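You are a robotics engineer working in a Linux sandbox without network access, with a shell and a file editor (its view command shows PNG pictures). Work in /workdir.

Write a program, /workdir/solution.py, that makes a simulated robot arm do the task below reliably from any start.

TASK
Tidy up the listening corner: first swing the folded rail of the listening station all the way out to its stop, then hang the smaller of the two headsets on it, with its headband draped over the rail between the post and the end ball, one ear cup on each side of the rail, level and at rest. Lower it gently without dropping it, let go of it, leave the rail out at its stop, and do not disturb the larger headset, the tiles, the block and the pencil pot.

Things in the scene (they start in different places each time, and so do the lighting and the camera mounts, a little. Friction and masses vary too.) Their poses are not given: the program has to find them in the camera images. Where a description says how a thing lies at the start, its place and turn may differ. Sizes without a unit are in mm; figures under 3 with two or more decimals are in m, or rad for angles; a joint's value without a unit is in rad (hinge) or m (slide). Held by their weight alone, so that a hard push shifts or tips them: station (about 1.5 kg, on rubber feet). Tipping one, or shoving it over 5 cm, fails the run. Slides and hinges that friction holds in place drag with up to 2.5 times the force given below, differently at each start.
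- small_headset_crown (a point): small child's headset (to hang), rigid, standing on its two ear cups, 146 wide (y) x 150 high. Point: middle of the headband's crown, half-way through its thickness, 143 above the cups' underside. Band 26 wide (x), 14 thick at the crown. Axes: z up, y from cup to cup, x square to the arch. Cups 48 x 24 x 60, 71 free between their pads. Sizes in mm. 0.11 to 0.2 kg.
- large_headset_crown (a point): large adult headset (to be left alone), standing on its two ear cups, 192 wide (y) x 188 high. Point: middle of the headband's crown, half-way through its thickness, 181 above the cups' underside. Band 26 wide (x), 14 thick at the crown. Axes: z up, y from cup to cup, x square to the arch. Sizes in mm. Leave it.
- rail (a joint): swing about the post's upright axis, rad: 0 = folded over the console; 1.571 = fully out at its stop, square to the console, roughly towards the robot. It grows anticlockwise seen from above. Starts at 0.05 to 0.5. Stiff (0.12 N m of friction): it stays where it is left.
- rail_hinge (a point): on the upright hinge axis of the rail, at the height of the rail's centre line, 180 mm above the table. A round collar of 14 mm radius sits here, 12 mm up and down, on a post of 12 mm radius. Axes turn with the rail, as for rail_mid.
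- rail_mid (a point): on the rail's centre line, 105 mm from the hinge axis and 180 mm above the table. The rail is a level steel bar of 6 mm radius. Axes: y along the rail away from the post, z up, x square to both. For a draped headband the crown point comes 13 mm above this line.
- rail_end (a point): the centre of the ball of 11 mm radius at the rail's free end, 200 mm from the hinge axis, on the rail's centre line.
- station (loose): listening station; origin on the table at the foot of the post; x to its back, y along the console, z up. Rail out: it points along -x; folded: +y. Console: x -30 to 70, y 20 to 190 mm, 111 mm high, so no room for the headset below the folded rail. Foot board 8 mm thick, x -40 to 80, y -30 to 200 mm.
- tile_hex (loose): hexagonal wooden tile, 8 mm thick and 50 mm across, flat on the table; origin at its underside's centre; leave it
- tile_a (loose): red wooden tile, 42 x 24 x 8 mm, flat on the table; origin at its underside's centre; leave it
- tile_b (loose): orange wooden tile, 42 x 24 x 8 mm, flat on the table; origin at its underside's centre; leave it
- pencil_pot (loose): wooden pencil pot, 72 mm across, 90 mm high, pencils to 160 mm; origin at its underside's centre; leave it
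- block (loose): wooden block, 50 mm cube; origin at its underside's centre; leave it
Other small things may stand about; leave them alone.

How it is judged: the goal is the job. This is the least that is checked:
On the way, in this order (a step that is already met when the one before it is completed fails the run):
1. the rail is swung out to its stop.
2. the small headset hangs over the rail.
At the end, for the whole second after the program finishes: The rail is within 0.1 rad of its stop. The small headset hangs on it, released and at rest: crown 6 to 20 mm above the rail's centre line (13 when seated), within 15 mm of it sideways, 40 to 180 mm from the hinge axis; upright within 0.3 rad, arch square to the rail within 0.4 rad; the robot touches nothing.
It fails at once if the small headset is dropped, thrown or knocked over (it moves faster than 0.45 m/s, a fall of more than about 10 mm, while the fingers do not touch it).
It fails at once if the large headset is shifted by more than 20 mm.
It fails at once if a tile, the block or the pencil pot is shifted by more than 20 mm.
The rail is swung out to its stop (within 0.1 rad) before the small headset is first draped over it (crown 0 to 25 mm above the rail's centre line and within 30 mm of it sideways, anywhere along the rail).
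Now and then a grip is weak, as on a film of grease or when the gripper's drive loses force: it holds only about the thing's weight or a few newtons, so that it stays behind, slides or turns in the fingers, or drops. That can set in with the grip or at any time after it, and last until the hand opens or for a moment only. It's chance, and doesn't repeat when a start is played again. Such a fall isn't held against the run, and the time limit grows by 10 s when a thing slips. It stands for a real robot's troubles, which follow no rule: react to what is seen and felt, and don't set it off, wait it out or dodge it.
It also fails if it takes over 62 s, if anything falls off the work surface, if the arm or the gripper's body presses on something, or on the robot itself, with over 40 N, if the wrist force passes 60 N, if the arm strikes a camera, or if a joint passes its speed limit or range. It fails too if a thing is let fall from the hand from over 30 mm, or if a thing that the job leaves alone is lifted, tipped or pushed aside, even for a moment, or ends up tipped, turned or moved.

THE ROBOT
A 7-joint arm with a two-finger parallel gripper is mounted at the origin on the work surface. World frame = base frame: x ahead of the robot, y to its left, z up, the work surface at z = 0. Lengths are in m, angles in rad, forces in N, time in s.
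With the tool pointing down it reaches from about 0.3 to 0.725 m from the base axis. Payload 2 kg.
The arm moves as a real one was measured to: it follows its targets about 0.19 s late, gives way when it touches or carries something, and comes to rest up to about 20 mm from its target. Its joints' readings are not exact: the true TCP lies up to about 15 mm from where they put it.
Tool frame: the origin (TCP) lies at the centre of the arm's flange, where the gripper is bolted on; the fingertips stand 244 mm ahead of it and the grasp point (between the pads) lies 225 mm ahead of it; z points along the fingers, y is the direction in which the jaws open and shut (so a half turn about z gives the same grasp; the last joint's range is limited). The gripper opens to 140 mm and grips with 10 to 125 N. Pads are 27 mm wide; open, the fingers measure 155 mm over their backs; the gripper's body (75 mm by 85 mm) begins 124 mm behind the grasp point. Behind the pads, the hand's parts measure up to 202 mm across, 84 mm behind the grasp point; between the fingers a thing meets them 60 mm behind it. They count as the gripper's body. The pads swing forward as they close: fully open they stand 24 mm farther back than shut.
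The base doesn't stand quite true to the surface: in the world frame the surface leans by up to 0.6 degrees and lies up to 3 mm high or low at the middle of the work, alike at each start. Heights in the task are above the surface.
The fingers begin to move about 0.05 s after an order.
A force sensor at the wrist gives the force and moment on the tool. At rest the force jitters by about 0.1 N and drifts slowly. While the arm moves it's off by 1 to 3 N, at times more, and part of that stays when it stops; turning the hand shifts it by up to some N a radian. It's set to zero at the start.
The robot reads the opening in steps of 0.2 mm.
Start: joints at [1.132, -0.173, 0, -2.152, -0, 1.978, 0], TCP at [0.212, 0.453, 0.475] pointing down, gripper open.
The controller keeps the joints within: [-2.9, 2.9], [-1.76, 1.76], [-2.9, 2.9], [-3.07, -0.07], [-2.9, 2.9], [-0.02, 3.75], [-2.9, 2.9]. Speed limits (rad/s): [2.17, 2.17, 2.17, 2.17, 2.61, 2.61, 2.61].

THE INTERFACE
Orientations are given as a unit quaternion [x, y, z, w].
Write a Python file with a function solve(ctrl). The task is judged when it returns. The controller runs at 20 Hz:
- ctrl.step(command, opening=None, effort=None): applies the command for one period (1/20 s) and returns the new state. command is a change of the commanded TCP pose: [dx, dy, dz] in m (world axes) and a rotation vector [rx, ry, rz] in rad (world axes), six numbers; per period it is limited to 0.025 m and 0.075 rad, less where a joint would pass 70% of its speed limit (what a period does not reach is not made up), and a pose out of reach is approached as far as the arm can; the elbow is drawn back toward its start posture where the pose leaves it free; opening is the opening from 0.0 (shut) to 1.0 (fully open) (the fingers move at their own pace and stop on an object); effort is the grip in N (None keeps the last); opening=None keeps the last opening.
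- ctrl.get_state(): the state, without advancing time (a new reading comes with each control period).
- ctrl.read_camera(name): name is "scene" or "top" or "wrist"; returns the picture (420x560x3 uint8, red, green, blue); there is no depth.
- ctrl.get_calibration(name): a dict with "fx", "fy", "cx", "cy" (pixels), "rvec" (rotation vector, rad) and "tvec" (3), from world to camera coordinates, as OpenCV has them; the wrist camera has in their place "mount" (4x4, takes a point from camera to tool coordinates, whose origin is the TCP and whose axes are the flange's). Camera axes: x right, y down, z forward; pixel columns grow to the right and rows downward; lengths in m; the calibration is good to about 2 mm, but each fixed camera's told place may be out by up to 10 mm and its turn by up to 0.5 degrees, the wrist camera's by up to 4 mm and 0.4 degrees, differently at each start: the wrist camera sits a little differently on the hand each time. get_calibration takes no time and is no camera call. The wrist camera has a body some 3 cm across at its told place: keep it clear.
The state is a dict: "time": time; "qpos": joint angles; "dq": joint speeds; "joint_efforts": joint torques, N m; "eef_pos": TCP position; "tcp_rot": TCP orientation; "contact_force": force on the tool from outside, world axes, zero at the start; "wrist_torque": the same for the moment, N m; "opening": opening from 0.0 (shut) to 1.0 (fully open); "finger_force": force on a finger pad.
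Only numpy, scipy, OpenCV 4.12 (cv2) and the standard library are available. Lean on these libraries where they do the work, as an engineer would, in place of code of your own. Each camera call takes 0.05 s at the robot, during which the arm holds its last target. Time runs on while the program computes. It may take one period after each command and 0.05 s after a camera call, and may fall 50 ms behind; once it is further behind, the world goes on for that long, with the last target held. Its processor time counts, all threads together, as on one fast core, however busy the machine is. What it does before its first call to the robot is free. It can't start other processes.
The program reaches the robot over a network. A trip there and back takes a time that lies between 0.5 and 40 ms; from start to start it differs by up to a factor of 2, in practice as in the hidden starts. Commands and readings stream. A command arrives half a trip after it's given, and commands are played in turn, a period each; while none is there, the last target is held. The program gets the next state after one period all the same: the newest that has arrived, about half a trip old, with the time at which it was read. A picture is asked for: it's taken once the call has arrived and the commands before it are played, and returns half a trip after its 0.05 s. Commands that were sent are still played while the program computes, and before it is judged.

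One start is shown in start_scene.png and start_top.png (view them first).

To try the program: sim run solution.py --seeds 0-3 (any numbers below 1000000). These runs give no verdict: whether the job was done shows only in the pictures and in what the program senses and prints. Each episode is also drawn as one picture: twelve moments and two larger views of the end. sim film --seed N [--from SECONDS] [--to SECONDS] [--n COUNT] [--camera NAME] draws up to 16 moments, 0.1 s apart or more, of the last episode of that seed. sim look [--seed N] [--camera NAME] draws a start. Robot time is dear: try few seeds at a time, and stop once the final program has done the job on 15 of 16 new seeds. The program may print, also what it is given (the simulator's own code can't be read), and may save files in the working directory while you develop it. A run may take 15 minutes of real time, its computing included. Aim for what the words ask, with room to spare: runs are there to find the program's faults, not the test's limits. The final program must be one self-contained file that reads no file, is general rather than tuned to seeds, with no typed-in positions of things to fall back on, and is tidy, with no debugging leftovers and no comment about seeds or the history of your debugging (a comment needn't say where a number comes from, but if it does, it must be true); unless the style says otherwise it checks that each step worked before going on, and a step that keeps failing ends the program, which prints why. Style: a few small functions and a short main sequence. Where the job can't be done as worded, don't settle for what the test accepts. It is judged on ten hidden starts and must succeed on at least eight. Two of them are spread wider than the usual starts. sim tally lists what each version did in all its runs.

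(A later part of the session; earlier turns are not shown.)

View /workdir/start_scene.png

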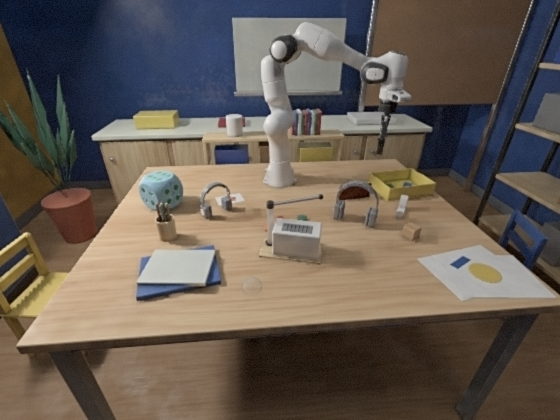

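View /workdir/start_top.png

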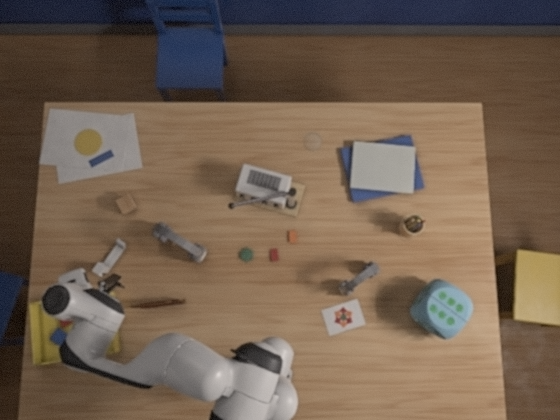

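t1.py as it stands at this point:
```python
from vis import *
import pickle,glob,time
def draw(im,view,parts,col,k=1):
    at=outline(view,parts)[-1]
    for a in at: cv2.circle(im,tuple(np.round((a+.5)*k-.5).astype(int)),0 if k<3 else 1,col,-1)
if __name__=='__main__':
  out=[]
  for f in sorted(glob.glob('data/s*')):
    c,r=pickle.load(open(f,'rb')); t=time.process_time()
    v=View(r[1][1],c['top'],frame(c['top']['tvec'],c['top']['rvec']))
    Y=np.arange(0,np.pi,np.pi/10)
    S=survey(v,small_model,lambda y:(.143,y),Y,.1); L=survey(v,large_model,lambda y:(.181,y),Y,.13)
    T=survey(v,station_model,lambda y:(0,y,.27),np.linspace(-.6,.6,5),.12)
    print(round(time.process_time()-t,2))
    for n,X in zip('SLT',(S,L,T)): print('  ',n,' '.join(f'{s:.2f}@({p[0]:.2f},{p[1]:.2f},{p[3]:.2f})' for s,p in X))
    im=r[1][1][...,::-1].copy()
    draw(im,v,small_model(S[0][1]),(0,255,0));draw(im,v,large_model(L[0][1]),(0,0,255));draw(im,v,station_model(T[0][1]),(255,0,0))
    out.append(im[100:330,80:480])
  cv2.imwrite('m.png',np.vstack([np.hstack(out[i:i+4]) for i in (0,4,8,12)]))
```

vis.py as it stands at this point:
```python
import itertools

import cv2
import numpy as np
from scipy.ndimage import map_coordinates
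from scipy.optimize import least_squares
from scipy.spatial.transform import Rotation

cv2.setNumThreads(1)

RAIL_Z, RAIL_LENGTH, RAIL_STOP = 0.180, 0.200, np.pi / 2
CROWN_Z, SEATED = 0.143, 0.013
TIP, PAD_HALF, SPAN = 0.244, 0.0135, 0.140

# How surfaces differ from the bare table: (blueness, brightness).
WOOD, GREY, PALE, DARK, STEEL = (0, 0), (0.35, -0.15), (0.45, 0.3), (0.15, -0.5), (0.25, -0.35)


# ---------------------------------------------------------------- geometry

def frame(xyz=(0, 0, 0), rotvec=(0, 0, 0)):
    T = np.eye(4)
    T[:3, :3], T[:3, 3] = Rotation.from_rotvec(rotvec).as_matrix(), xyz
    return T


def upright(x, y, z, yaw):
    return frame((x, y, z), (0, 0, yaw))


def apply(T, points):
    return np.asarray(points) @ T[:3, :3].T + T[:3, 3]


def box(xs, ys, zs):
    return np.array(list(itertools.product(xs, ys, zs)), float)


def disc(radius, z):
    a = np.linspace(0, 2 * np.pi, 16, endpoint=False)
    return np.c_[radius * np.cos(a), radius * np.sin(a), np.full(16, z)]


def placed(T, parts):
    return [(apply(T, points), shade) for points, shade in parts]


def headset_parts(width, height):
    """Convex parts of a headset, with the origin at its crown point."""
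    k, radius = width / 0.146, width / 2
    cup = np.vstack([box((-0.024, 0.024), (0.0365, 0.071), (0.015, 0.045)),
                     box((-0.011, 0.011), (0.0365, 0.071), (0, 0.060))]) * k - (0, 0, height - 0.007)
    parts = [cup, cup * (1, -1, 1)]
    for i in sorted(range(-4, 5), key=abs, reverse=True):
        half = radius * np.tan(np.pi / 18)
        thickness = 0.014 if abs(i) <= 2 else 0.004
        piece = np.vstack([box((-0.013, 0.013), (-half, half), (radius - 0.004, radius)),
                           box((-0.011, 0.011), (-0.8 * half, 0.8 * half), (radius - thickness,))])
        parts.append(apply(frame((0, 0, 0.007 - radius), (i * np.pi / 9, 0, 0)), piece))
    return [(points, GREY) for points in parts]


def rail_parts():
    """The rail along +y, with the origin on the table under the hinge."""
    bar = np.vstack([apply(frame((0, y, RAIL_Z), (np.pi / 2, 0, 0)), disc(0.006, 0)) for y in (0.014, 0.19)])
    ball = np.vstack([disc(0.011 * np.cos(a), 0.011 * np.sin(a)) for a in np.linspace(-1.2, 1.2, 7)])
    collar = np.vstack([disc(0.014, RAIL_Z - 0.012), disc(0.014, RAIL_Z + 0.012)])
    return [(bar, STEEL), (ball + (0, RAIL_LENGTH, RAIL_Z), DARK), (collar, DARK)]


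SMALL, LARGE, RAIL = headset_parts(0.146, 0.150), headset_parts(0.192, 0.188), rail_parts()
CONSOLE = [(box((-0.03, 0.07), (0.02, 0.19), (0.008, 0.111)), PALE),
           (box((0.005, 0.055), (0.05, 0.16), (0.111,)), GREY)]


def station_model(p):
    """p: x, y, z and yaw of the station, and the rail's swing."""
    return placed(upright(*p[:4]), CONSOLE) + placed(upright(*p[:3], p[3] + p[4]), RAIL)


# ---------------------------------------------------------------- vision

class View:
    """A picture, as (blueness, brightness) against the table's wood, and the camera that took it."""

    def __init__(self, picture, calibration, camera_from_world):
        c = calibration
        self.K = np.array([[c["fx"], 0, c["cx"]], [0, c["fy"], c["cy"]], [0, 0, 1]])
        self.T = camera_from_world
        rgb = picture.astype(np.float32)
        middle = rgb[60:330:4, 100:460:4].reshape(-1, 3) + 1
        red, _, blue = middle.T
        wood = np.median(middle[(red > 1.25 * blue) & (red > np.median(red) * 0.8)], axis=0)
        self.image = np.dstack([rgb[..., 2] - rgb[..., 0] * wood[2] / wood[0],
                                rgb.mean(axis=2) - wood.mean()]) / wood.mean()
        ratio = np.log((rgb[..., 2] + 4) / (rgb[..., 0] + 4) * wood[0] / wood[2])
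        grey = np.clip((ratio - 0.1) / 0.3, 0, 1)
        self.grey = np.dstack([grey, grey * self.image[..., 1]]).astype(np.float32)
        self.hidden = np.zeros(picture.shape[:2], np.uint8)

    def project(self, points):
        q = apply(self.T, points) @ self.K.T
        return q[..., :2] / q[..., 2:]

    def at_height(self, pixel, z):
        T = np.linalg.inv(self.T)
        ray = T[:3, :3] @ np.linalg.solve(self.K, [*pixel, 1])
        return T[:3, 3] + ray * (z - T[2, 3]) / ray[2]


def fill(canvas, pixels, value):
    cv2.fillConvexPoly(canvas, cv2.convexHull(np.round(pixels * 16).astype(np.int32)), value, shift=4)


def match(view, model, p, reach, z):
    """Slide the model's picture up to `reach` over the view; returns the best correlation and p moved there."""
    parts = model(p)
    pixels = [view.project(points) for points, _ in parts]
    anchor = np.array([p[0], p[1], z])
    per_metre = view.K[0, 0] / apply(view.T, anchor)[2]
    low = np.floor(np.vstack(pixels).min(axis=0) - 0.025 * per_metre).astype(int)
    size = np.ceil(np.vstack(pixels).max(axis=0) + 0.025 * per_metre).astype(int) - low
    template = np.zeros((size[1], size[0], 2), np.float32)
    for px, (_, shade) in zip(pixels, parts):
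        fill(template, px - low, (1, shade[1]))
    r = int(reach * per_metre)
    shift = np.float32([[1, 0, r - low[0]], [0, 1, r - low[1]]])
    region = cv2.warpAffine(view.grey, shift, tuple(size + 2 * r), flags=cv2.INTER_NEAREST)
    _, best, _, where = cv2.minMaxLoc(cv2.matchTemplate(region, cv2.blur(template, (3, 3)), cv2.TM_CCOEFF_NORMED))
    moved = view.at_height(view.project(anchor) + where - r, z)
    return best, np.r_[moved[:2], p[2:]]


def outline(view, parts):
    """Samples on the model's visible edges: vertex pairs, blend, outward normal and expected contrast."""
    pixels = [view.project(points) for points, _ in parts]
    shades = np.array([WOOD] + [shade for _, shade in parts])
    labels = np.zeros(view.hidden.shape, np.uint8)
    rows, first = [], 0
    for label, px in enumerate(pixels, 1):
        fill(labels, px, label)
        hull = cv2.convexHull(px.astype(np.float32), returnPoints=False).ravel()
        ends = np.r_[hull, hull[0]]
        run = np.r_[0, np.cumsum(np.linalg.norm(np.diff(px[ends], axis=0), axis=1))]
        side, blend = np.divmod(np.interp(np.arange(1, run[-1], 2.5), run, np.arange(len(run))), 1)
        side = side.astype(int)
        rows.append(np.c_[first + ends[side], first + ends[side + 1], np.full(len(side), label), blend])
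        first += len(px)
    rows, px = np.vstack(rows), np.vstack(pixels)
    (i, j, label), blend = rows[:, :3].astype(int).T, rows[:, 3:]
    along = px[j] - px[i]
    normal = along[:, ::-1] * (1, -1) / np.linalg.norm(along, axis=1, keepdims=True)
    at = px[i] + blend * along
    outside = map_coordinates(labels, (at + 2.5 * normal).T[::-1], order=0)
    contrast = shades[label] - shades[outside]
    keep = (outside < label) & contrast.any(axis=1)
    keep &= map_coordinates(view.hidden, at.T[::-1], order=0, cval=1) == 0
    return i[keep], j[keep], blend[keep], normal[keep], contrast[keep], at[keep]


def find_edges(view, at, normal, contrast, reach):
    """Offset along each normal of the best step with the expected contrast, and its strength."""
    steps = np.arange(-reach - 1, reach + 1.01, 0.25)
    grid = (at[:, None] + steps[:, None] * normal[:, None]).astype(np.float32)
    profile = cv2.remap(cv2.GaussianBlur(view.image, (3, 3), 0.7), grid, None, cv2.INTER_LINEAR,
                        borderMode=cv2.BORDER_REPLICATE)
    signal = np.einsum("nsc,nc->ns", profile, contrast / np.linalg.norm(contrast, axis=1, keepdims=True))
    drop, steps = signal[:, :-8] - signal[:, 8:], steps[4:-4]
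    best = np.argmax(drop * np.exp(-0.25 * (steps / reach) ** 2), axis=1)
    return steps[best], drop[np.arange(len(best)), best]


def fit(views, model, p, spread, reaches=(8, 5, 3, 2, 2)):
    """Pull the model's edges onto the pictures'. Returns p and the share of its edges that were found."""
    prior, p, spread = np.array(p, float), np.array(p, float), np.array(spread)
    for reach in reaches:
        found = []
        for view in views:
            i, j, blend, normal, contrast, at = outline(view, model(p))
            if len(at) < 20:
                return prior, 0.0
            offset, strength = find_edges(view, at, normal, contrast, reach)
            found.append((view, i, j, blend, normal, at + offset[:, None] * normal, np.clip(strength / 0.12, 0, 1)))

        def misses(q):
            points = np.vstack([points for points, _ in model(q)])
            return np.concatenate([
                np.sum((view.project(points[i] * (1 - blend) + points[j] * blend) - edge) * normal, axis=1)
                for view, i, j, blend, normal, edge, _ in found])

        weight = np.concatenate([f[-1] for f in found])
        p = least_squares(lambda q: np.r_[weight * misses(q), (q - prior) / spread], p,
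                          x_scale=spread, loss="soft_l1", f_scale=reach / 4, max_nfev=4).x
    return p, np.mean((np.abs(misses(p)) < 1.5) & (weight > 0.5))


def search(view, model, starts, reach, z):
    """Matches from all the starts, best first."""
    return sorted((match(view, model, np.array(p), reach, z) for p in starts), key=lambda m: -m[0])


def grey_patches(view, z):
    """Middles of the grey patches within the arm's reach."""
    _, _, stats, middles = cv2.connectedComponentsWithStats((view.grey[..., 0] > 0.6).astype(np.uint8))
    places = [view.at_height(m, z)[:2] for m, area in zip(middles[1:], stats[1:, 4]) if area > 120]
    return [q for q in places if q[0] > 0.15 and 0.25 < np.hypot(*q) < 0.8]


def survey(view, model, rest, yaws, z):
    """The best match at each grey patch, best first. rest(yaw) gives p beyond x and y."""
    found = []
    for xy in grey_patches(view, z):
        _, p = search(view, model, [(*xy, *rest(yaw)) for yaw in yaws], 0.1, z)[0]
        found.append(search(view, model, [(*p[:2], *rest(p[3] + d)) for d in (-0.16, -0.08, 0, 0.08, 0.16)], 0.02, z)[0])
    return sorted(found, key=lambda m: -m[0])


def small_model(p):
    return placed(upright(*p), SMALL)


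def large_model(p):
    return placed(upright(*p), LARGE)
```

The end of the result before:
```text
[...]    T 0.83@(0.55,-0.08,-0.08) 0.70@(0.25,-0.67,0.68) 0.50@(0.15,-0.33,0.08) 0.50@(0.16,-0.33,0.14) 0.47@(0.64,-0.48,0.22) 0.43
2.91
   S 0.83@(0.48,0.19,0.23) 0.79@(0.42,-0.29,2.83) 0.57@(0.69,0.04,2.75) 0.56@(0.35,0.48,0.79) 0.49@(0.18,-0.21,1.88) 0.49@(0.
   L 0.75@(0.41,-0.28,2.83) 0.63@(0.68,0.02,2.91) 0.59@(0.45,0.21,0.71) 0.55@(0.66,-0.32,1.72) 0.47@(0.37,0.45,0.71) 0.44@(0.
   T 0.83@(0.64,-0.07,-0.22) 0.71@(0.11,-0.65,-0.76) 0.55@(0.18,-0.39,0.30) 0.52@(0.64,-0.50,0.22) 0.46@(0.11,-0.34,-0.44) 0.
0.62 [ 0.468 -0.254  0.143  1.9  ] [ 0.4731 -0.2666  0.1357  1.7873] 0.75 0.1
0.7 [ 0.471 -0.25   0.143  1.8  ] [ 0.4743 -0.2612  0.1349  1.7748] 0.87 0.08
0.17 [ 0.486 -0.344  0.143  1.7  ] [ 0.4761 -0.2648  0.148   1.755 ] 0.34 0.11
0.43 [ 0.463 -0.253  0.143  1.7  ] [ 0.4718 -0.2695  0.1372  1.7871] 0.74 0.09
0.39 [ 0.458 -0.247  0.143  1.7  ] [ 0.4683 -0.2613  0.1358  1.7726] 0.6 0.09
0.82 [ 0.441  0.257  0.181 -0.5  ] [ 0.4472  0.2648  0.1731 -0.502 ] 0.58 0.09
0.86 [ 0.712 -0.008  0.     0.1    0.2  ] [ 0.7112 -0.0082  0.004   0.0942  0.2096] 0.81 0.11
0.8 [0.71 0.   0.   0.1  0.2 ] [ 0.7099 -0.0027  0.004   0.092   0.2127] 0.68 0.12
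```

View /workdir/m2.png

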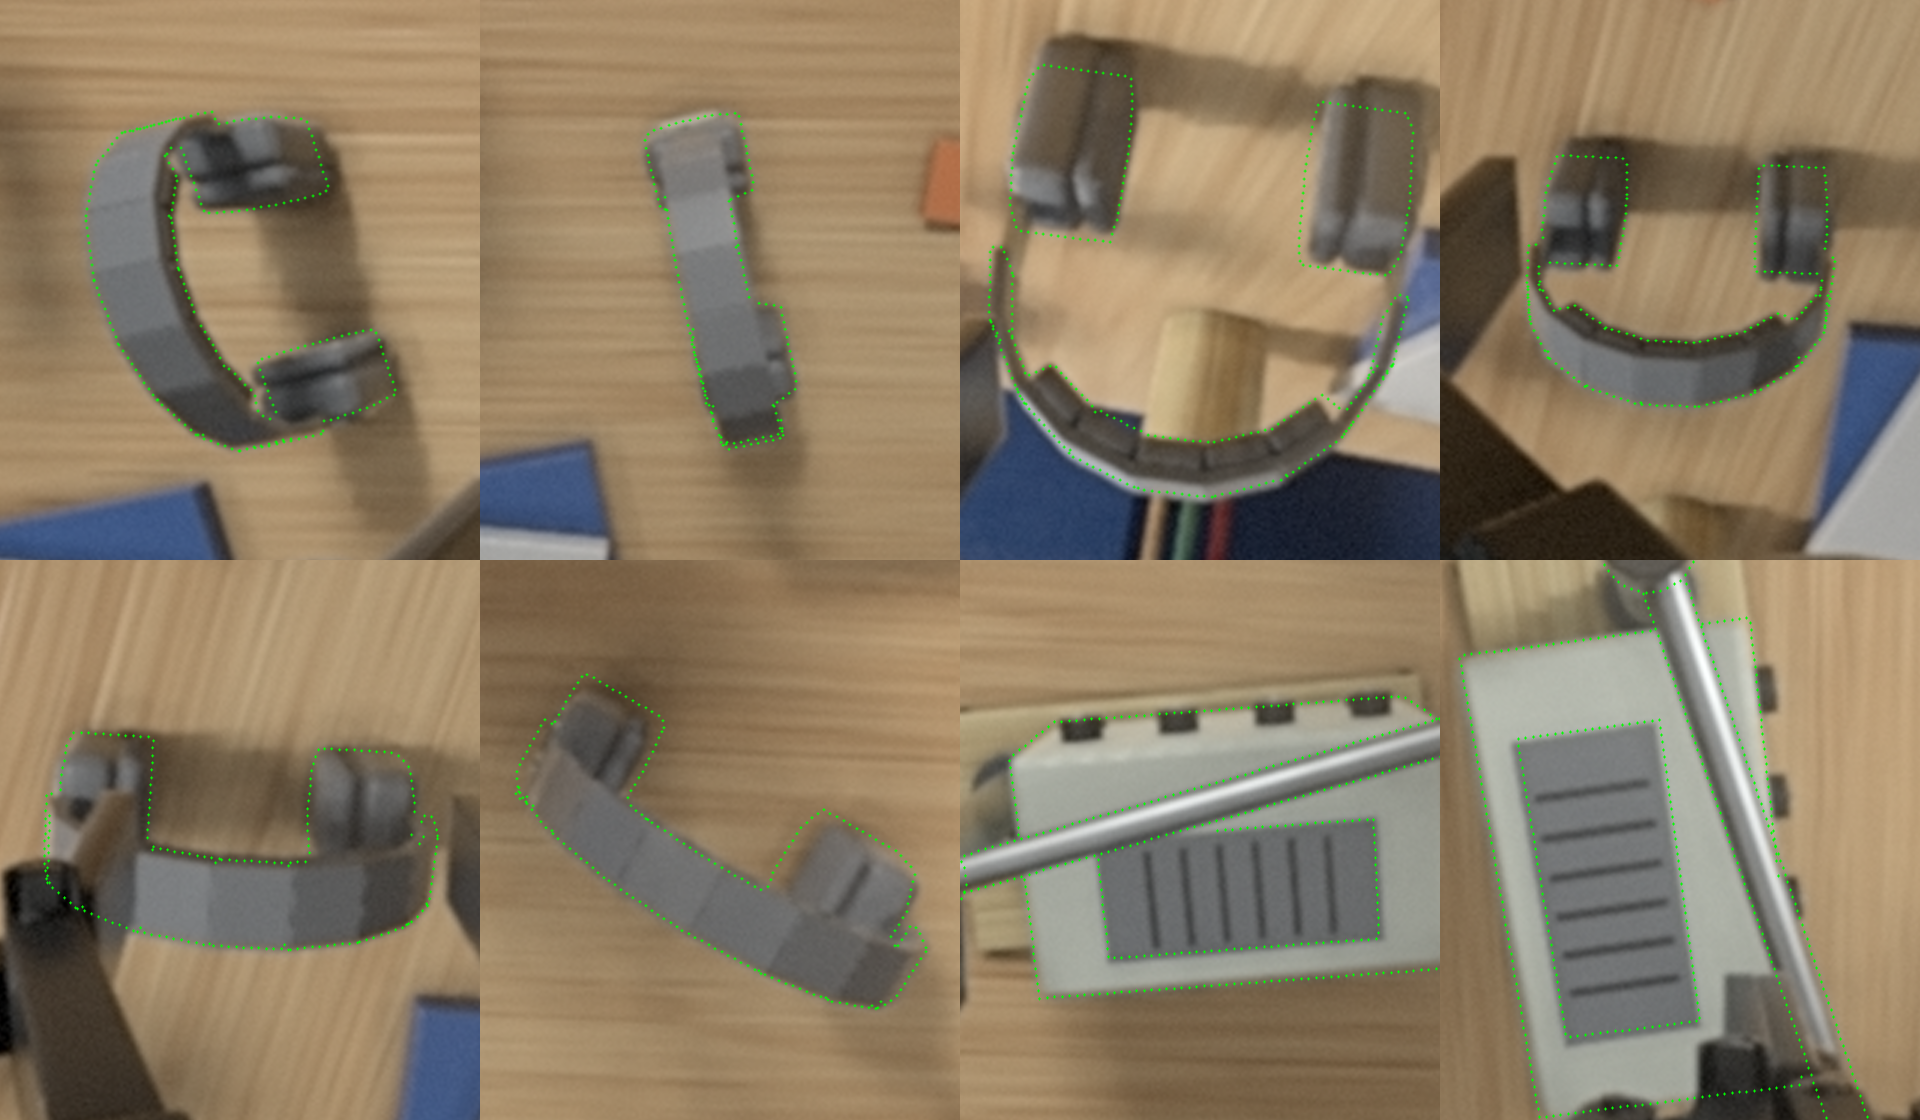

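```bash
cd /workdir; python3 - <<'E'
s=open('vis.py').read()
s=s.replace("k, radius = width / 0.146, width / 2","k, radius = np.sqrt(width / 0.146), width / 2 * np.cos(np.pi / 18)")
s=s.replace("""cup = np.vstack([box((-0.024, 0.024), (0.0365, 0.071), (0.015, 0.045)),
                     box((-0.011, 0.011), (0.0365, 0.071), (0, 0.060))]) * k - (0, 0, height - 0.007)""",
"""cup = np.vstack([box((-0.024, 0.024), (-0.037, -0.003), (0.015, 0.045)),
                     box((-0.011, 0.011), (-0.037, -0.003), (0, 0.060))]) * k + (0, width / 2, 0.007 - height)""")
a=s.index("def grey_patches")
s=s[:a]+'''def grey_patches(view, z, least, most):
    """Middles of the grey patches in front of the robot whose area (m2) is in the given range."""
    _, _, stats, middles = cv2.connectedComponentsWithStats((view.grey[..., 0] > 0.6).astype(np.uint8))
    places = []
    for middle, pixels in zip(middles[1:], stats[1:, cv2.CC_STAT_AREA]):
        q = view.at_height(middle, z)
        area = pixels * (apply(view.T, q)[2] / view.K[0, 0]) ** 2
        if least < area < most and q[0] > 0.15 and 0.25 < np.hypot(*q[:2]) < 0.85:
            places.append(q[:2])
    return places


def small_model(p):
    return placed(upright(*p), SMALL)


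def large_model(p):
    return placed(upright(*p), LARGE)


def turned(p, angles):
    return [np.r_[p[:3], p[3] + a, p[4:]] for a in angles]


def survey(view):
    """Rough poses of the station and the two headsets, from the top camera."""
    starts = [(*xy, 0, yaw, 0.25) for xy in grey_patches(view, 0.1, 0.012, 0.05) for yaw in np.arange(-0.6, 0.7, 0.2)]
    score, station = search(view, station_model, starts, 0.16, 0.12)
    if score < 0.6:
        raise Failure("the station is not to be seen")
    for points, _ in station_model(station)[:1]:
        fill(view.grey, view.project(points), (0, 0))
    arches = []
    for xy in grey_patches(view, 0.1, 0.0025, 0.016):
        _, p = search(view, small_model, turned((*xy, CROWN_Z, 0), np.arange(0, np.pi, np.pi / 8)), 0.05, 0.1)
        arches.append(search(view, small_model, turned(p, (-0.13, 0, 0.13)), 0.01, 0.1))
    arches = sorted((a for a in arches if a[0] > 0.6), key=lambda a: -a[0])[:2]
    if len(arches) < 2:
        raise Failure("the two headsets are not to be seen")
    as_large = [search(view, large_model, turned(np.r_[p[:2], 0.181, p[3]], (-0.1, 0, 0.1)), 0.04, 0.13) for _, p in arches]
    big = int(np.argmax([l[0] - s[0] for l, s in zip(as_large, arches)]))
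    return station, arches[1 - big][1], as_large[big][1]
'''
s=s.replace('''    """Matches from all the starts, best first."""
    return sorted((match(view, model, np.array(p), reach, z) for p in starts), key=lambda m: -m[0])''','''    """The best match from any of the starts."""
    return max((match(view, model, np.array(p), reach, z) for p in starts), key=lambda m: m[0], default=(0, None))''')
s=s.replace("# ---------------------------------------------------------------- geometry",'''class Failure(Exception):
    pass


# ---------------------------------------------------------------- geometry''')
open('vis.py','w').write(s)
E
cat > t3.py <<'E'
from t1 import *
import cProfile
def main():
  for f in sorted(glob.glob('data/s*')):
    c,r=pickle.load(open(f,'rb')); t=time.process_time()
    v=View(r[1][1],c['top'],frame(c['top']['tvec'],c['top']['rvec']))
    print(*[x.round(2) for x in survey(v)],round(time.process_time()-t,2))
cProfile.run('main()',sort='tottime')
E
OMP_NUM_THREADS=1 python3 t3.py | head -32
cat > act.py <<'E'


# ---------------------------------------------------------------- the arm

PERIOD = 0.05
GRASP = frame((0, 0, 0.225))


def hand_pose(xyz, yaw):
    """The grasp point at xyz, fingers down; far from the base they lean outward to stay within reach."""
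    r = np.hypot(*xyz[:2])
    lean = np.arcsin(np.clip((r - 0.68) / 0.225, 0, 0.5))
    return frame(xyz, np.array([xyz[1], -xyz[0], 0]) / r * lean) @ frame(rotvec=(0, 0, yaw)) @ frame(rotvec=(np.pi, 0, 0))


def difference(goal, start):
    return np.r_[goal[:3, 3] - start[:3, 3], Rotation.from_matrix(goal[:3, :3] @ start[:3, :3].T).as_rotvec()]


def shifted(T, delta):
    """T moved by delta[:3] and turned about its own origin by delta[3:], both in world axes."""
    out = frame(T[:3, 3] + delta[:3], delta[3:] if len(delta) > 3 else (0, 0, 0))
    out[:3, :3] = out[:3, :3] @ T[:3, :3]
    return out


def hand_parts(gap):
    """Convex parts that cover the gripper, in the frame of the grasp point."""
    tip = 0.019 - 0.024 * (gap / SPAN) ** 2
    pad = box((-0.0135, 0.0135), (gap / 2, gap / 2 + 0.008), (tip - 0.07, tip))
    links = np.vstack([box((-0.015, 0.015), (gap / 2 + 0.004, gap / 2 + 0.035), (tip - 0.05, tip - 0.07)),
                       box((-0.025, 0.025), (0, 0.075), (-0.125,))])
    return [part * (1, side, 1) for part in (pad, links) for side in (1, -1)]


class Arm:
    """Moves the grasp point. The arm's standing error is trimmed out while it moves slowly and freely."""

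    def __init__(self, ctrl):
        self.ctrl, self.state = ctrl, ctrl.get_state()
        self.goal = self.sent = self.hand
        self.recent = deque([self.goal] * 5, maxlen=5)
        self.forces = deque([np.zeros(3)], maxlen=4)
        self.trim = np.zeros(6)
        self.opening, self.effort = 1.0, GRIP

    @property
    def hand(self):
        return frame(self.state["eef_pos"], Rotation.from_quat(self.state["tcp_rot"]).as_rotvec()) @ GRASP

    @property
    def gap(self):
        return self.state["opening"] * SPAN

    @property
    def force(self):
        return np.mean(self.forces, axis=0)

    def step(self, goal, trim=True):
        self.goal = goal
        self.recent.append(goal)
        if trim and np.linalg.norm(difference(goal, self.recent[0]) * (1, 1, 1, 0.2, 0.2, 0.2)) < 0.02:
            limit = np.repeat((0.05, 0.3), 3)
            self.trim = np.clip(self.trim + 0.13 * difference(self.recent[0], self.hand), -limit, limit)
        target, flange = shifted(goal, self.trim), np.linalg.inv(GRASP)
        self.state = self.ctrl.step(difference(target @ flange, self.sent @ flange), self.opening, self.effort)
        self.sent = target
        self.forces.append(self.state["contact_force"])

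    def wait(self, seconds, trim=False):
        for _ in range(round(seconds / PERIOD)):
            self.step(self.goal, trim)

    def follow(self, path, seconds, trim=True):
        """Run smoothly along path(u), u from 0 to 1."""
        for u in np.linspace(0, 1, int(seconds / PERIOD) + 2)[1:]:
            self.step(path(u * u * (3 - 2 * u)), trim)

    def move(self, goal, speed=0.28, trim=True):
        start, delta = self.goal, difference(goal, self.goal)
        length, angle = np.linalg.norm(delta[:3]), np.linalg.norm(delta[3:])
        swing = abs(delta[5] - (np.arctan2(goal[1, 3], goal[0, 3]) - np.arctan2(start[1, 3], start[0, 3])))
        seconds = max(length / speed, angle / 0.9, swing / 1.05, np.sqrt(6 * length / 1.2))
        self.follow(lambda u: shifted(start, u * delta), seconds, trim)

    def settle(self, tolerance=0.0015):
        self.wait(0.25, trim=True)
        for _ in range(20):
            error = difference(self.goal, self.hand) * (1, 1, 1, 0.1, 0.1, 0.1)
            if np.linalg.norm(error) < tolerance and np.abs(self.state["dq"]).max() < 0.03:
                break
            self.step(self.goal)

    def creep(self, direction, distance, force, speed=0.012):
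        """Advance until the wrist feels `force` more than at first; tells whether it did."""
        before = self.force
        for _ in range(int(distance / speed / PERIOD)):
            self.step(shifted(self.goal, direction * speed * PERIOD), trim=False)
            if (before - self.force) @ direction > force:
                return True
        return False

    def look(self, name="wrist"):
        picture, c = self.ctrl.read_camera(name), self.ctrl.get_calibration(name)
        self.state = self.ctrl.get_state()
        if name != "wrist":
            return View(picture, c, frame(c["tvec"], c["rvec"]))
        view = View(picture, c, np.linalg.inv(self.hand @ np.linalg.inv(GRASP) @ c["mount"]))
        for part in hand_parts(self.gap):
            fill(view.hidden, view.project(apply(self.hand, part)), 1)
        view.hidden = cv2.dilate(view.hidden, np.ones((15, 15), np.uint8))
        view.grey[view.hidden > 0] = 0
        return view


# ---------------------------------------------------------------- the rail

def rail_frame(station, swing=None):
    """On the hinge at the rail's height, with y along the rail."""
    return upright(*station[:2], station[2] + RAIL_Z, station[3] + (station[4] if swing is None else swing))


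def measure_station(arm, rough):
    arm.opening = 0.0
    arm.move(hand_pose(apply(upright(*rough[:4]), (0.06, 0.10, 0.31)), rough[3]))
    arm.settle(0.005)
    view = arm.look()
    _, p = search(view, station_model, turned(rough, (-0.15, 0, 0.15)), 0.06, 0.12)
    p, _ = fit([view], lambda q: placed(upright(*q), CONSOLE), p[:4], (0.02, 0.02, 0.01, 0.2), (12, 8, 4))
    return refit_station(view, np.r_[p, 0], np.arange(-0.05, RAIL_STOP + 0.1, 0.03))


def refit_station(view, station, swings):
    """Pick the swing at which the rail's edges show best, then fit the whole station."""
    def evidence(swing):
        *_, normal, contrast, at = outline(view, placed(upright(*station[:3], station[3] + swing), RAIL[:2]))
        return np.clip(find_edges(view, at, normal, contrast, 4)[1], 0, 0.25).mean() if len(at) > 20 else 0

    p, found = fit([view], station_model, np.r_[station[:4], max(swings, key=evidence)], (0.01, 0.01, 0.01, 0.03, 0.1))
    if found < 0.45:
        raise Failure("the station does not fit its picture")
    return p


def pushing(station, swing, back=0.0, up=0.0):
    """The hand with its shut fingers against the rail's trailing side."""
    point = apply(rail_frame(station, swing), (PAD_HALF + 0.006 + back, PUSH_RADIUS, up - 0.005))
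    return hand_pose(point, station[3] + swing)


def swing_rail(arm, station):
    start, end = station[4], RAIL_STOP - 0.1
    arm.move(pushing(station, start, back=0.02, up=0.05))
    arm.move(pushing(station, start, back=0.02), 0.12)
    start -= 0.02 / PUSH_RADIUS
    arm.follow(lambda u: pushing(station, start + u * (end - start)), 0.6 + (end - start) / 0.55, trim=False)
    arm.wait(0.4)
    station = refit_station(arm.look(), station, np.arange(end - 0.2, end + 0.2, 0.03))
    print("before creep", station.round(4))
    forward = -rail_frame(station)[:3, 0]
    felt = arm.creep(forward, (RAIL_STOP - station[4]) * PUSH_RADIUS + 0.012, 3.0)
    print("felt", felt)
    arm.move(shifted(arm.goal, -0.015 * forward), trim=False)
    arm.move(shifted(arm.goal, (0, 0, 0.12)))
    arm.settle(0.005)
    station = refit_station(arm.look(), station, np.arange(RAIL_STOP - 0.3, RAIL_STOP + 0.1, 0.03))
    print("after", station.round(4))
    return station


# ---------------------------------------------------------------- the headset

def grasp_yaw(p):
    """The hand's yaw that shuts the jaws across the band and suits the last joint's range."""
    middle = np.arctan2(p[1], p[0]) + 0.4
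    return middle + (p[3] - middle) % np.pi - np.pi / 2


def over_band(p, along, up):
    yaw = grasp_yaw(p)
    return hand_pose(p[:3] + (along * np.cos(yaw), along * np.sin(yaw), up), yaw)


def pick(arm, p):
    arm.opening = 1.0
    arm.move(over_band(p, 0.07, 0.15))
    arm.settle(0.005)
    view = arm.look()
    score, p = search(view, small_model, turned(p, (-0.15, 0, 0.15)), 0.06, 0.11)
    p, found = fit([view], small_model, p, (0.01, 0.01, 0.01, 0.15))
    print("headset", score, p.round(4), found)
    p[3] = grasp_yaw(p) + np.pi / 2
    arm.opening = 0.6
    arm.move(over_band(p, OFFSET, 0.05))
    arm.settle(0.003)
    p, found = fit([arm.look()], small_model, p, (0.005, 0.005, 0.005, 0.05))
    print("headset", p.round(4), found)
    arm.opening = 0.45
    arm.move(over_band(p, OFFSET, -DEPTH), 0.12)
    arm.settle()
    held = np.linalg.inv(arm.hand) @ upright(*p[:3], p[3])
    arm.look()
    arm.opening = 0.0
    arm.wait(0.8)
    print("gap", arm.gap, arm.state["finger_force"])
    held = in_hand(arm, held)
    arm.move(shifted(arm.goal, (0, 0, 0.02)))
    arm.wait(0.25)
    return in_hand(arm, held)


def in_hand(arm, held):
    view = arm.look()
    hand = arm.hand
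    q, found = fit([view], lambda q: placed(hand @ held @ frame(q[:3], q[3:]), SMALL), np.zeros(6),
                   (0.004, 0.004, 0.004, 0.05, 0.01, 0.03))
    held = held @ frame(q[:3], q[3:])
    print("in hand", held[:3, 3].round(4), q.round(4), round(found, 2), arm.gap, arm.force.round(1))
    return held


def hanging(station, held, up):
    """The hand that holds the headset level over the rail, `up` above its seat."""
    crown = rail_frame(station) @ frame((0, 0.105, SEATED + up))
    return [crown @ frame(rotvec=(0, 0, turn)) @ np.linalg.inv(held) for turn in (np.pi / 2, -np.pi / 2)]


def hang(arm, station, held):
    side = int(np.argmin([np.linalg.norm(difference(T, arm.goal)[3:]) for T in hanging(station, held, 0)]))
    high = hanging(station, held, 0.165)[side]
    arm.move(shifted(arm.goal, (0, 0, high[2, 3] - arm.goal[2, 3])), 0.2)
    arm.move(high, 0.22)
    arm.settle(0.004)
    held = in_hand(arm, held)
    arm.move(hanging(station, held, 0.02)[side], 0.12)
    arm.settle()
    held = in_hand(arm, held)
    station = refit_station(arm.look(), station, [station[4]])
    print("station", station.round(4))
    arm.move(hanging(station, held, 0.008)[side])
    arm.settle(0.001)
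    print("felt", arm.creep(np.array([0, 0, -1.0]), 0.022, 3.0))
    arm.wait(0.3)
    arm.look()
    arm.opening = 0.4
    for _ in range(40):
        arm.wait(0.05)
        arm.look()
    arm.opening = 0.7
    arm.move(shifted(arm.goal, (0, 0, 0.12)), 0.15)
    for _ in range(20):
        arm.wait(0.05)
        arm.look()


def solve(ctrl):
    arm = Arm(ctrl)
    station, small, large = survey(arm.look("top"))
    print(station.round(3), small.round(3), large.round(3))
    arm.move(shifted(arm.goal, (0, 0, 0.06)))
    station = measure_station(arm, station)
    print("station", station.round(4))
    station = swing_rail(arm, station)
    held = pick(arm, small)
    hang(arm, station, held)
E
python3 - <<'E'
s=open('vis.py').read().replace("import itertools\n","import itertools\nfrom collections import deque\n").replace("# How surfaces","PUSH_RADIUS, OFFSET, DEPTH, GRIP = 0.155, 0.030, 0.012, 40\n\n# How surfaces")
open('solution.py','w').write(s+open('act.py').read())
E
cat > wrap.txt <<'E'


import pickle as _pk, time as _tm, builtins as _b, traceback as _tb
_solve, _fit = solve, fit
_L = dict(steps=[], pics=[], fits=[], marks=[])
class _Rec:
    def __init__(s, c): s.c = c
    def step(s, *a, **k):
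        st = s.c.step(*a, **k); _L['steps'].append((a, st)); return st
    def get_state(s): return s.c.get_state()
    def get_calibration(s, n): return s.c.get_calibration(n)
    def read_camera(s, n):
        im = s.c.read_camera(n); _L['pics'].append((n, im, s.c.get_state())); return im
def print(*a):
    t = _L['steps'][-1][1]['time'] if _L['steps'] else 0
    _L['marks'].append((t, a)); _b.print(f'{t:5.1f}', *a)
def fit(views, model, p, *a, **k):
    r = _fit(views, model, p, *a, **k)
    _L['fits'].append((len(_L['pics']) - 1, views[0].K, views[0].T, np.packbits(views[0].hidden), model(r[0]), r)); return r
def solve(ctrl):
    _L['cal'] = {n: ctrl.get_calibration(n) for n in ('top', 'scene', 'wrist')}
    try: _solve(_Rec(ctrl))
    except Exception: _b.print(_tb.format_exc())
    name = f'data/r{int(_tm.time()*10)%10**7}.pkl'; _b.print(name)
    _pk.dump(_L, open(name, 'wb'))
E
cat > go.sh <<'E'
cat solution.py $2 wrap.txt > dev.py; sim run dev.py --seeds $1
E
cat > ov.py <<'E'
import sys,glob,pickle,os
from solution import *
def load(k=-1): return pickle.load(open(sorted(glob.glob('data/r*'),key=os.path.getmtime)[k] if isinstance(k,int) else f'data/r{k}.pkl','rb'))
def sheet(ims,n,name='m.png'):
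    ims=ims+[np.zeros_like(ims[0])]*(-len(ims)%n)
    cv2.imwrite(name,np.vstack([np.hstack(ims[i:i+n]) for i in range(0,len(ims),n)]))
def overlay(L,f):
    i,K,T,h,parts,r=f; im=L['pics'][i][1]; v=View(im,L['cal'][L['pics'][i][0]],T); v.hidden=np.unpackbits(h).reshape(420,560)
    o=im[...,::-1].copy(); cv2.drawContours(o,cv2.findContours(v.hidden,0,1)[0],-1,(0,0,255),1)
    for a in outline(v,parts)[-1]: cv2.circle(o,tuple(np.round(a).astype(int)),0,(0,255,0),-1)
    cv2.putText(o,f"{i} t={L['pics'][i][2]['time']:.1f} {r[1]:.2f}",(5,20),0,.6,(255,255,255),2); return o
if __name__=='__main__':
    a=sys.argv[1] if len(sys.argv)>1 else '-1'
    L=load(int(a) if a[0]=='-' else a)
    F=list({f[0]:f for f in L['fits']}.values())
    if len(sys.argv)>2: F=eval('F['+sys.argv[2]+']')
    sheet([overlay(L,f)[:380,20:520] for f in F],4)
E
sh go.sh 1; python3 ov.py
```

View /workdir/m.png

```text
[ 0.63 -0.08  0.   -0.2   0.25] [0.45 0.26 0.14 0.79] [ 0.43 -0.24  0.18  0.23] 0.9
[ 0.64 -0.07  0.   -0.4   0.25] [0.49 0.29 0.14 1.7 ] [ 0.46 -0.31  0.18  2.85] 0.72
[ 0.54 -0.15  0.   -0.4   0.25] [0.41 0.35 0.14 1.83] [ 0.37 -0.31  0.18  2.98] 0.68
[ 0.66  0.02  0.   -0.2   0.25] [ 0.39 -0.38  0.14  1.96] [0.36 0.33 0.18 2.88] 0.64
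[0.57 0.03 0.   0.2  0.25] [ 0.47 -0.33  0.14  1.05] [0.39 0.32 0.18 0.29] 0.72
[ 0.54  0.02  0.   -0.2   0.25] [0.38 0.28 0.14 2.49] [ 0.47 -0.24  0.18  0.36] 0.71
[ 0.66 -0.02  0.   -0.2   0.25] [ 0.45 -0.34  0.14  0.  ] [0.34 0.3  0.18 2.78] 0.98
         200742 function calls (200641 primitive calls) in 6.225 seconds

   Ordered by: internal time

   ncalls  tottime  percall  cumtime  percall filename:lineno(function)
      580    5.026    0.009    5.026    0.009 {matchTemplate}
        8    0.285    0.036    0.285    0.036 {built-in method _pickle.load}
     8196    0.118    0.000    0.118    0.000 {method 'astype' of 'numpy.ndarray' objects}
        8    0.080    0.010    0.307    0.038 vis.py:90(__init__)
    12121    0.080    0.000    0.082    0.000 vis.py:35(apply)
       16    0.072    0.004    0.072    0.005 _shape_base_impl.py:676(dstack)
      580    0.067    0.000    5.554    0.010 vis.py:119(match)
     1258    0.047    0.000    0.047    0.000 {method 'reduce' of 'numpy.ufunc' objects}
      580    0.047    0.000    0.047    0.000 {warpAffine}
     5918    0.031    0.000    0.078    0.000 vis.py:105(project)
      779    0.030    0.000    0.037    0.000 vis.py:25(frame)
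      833    0.025    0.000    0.047    0.000 _linalg.py:557(inv)
      999    0.024    0.000    0.033    0.000 _index_tricks_impl.py:344(__getitem__)
     5338    0.024    0.000    0.088    0.000 vis.py:115(fill)
      833    0.023    0.000    0.096    0.000 vis.py:109(at_height)
     5338    0.019    0.000    0.019    0.000 {fillConvexPoly}
     5338    0.018    0.000    0.018    0.000 {convexHull}
       16    0.018    0.001    0.018    0.001 {connectedComponentsWithStats}
      580    0.016    0.000    0.016    0.000 {minMaxLoc}
      580    0.015    0.000    0.015    0.000 {blur}
seed 1: ran (43.21 s, 1.16 s of it while the program computed)
  peaks (forces smoothed over 0.04 s; joint_speed as a share of its limit): {'wrist_N': 4.85, 'joint_speed': 0.35}
  printed:
      0.0 [0.704 0.025 0.    0.2   0.25 ] [ 0.454 -0.228  0.143  1.833] [0.423 0.289 0.181 2.649]
      4.7 station [ 0.7099 -0.004   0.0078  0.0887  0.212 ]
      9.8 before creep [ 7.1160e-01 -8.0000e-04  9.9000e-03  1.2450e-01  1.4006e+00]
     12.8 felt True
     14.9 after [ 0.7119 -0.0043  0.0093  0.0961  1.5889]
     16.9 headset 0.861175000667572 [ 0.4723 -0.2586  0.1365  1.7798] 0.7055214723926381
     19.1 headset [ 0.4723 -0.2544  0.1442  1.7815] 0.6491228070175439
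     21.8 gap 0.024623999999999997 39.482337462496275
     21.8 in hand [-0.0309  0.0029 -0.0178] [-0.0058 -0.0022  0.006   0.009  -0.0152 -0.011 ] 0.77 0.024623999999999997 [-1.3 -0.3 -0.2]
     22.5 in hand [-0.0297  0.0029 -0.0175] [ 0.     -0.0012 -0.0003  0.0107 -0.0027 -0.0008] 0.76 0.024623999999999997 [-1.3 -0.3 -1.4]
     26.6 in hand [-0.0288  0.0028 -0.0163] [ 0.0002 -0.001  -0.0011  0.0129 -0.0048  0.007 ] 0.85 0.024623999999999997 [ 0.7  0.8 -1.8]
     29.2 in hand [-0.0271  0.0026 -0.0156] [ 0.0002 -0.0017 -0.0006  0.0245  0.0003  0.0027] 0.8 0.024623999999999997 [ 0.9  1.1 -1.7]
     29.2 station [ 7.1110e-01 -8.0000e-04  9.1000e-03  1.1510e-01  1.5726e+00]
     32.4 felt True
    data/r2246988.pkl
seed 1 drawn, picture: /workdir/pics/film_19_1.png
1 run
Traceback (most recent call last):
  File "<string>", line 1, in <module>
  File "/workdir/t3.py", line 7, in main
    print(*[x.round(2) for x in survey(v)],round(time.process_time()-t,2))
                                ~~~~~~^^^
  File "/workdir/vis.py", line 244, in survey
    raise Failure("the two headsets are not to be seen")
vis.Failure: the two headsets are not to be seen

During handling of the above exception, another exception occurred:

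Traceback (most recent call last):
  File "/workdir/t3.py", line 8, in <module>
    cProfile.run('main()',sort='tottime')
    ~~~~~~~~~~~~^^^^^^^^^^^^^^^^^^^^^^^^^
BrokenPipeError: [Errno 32] Broken pipe
```

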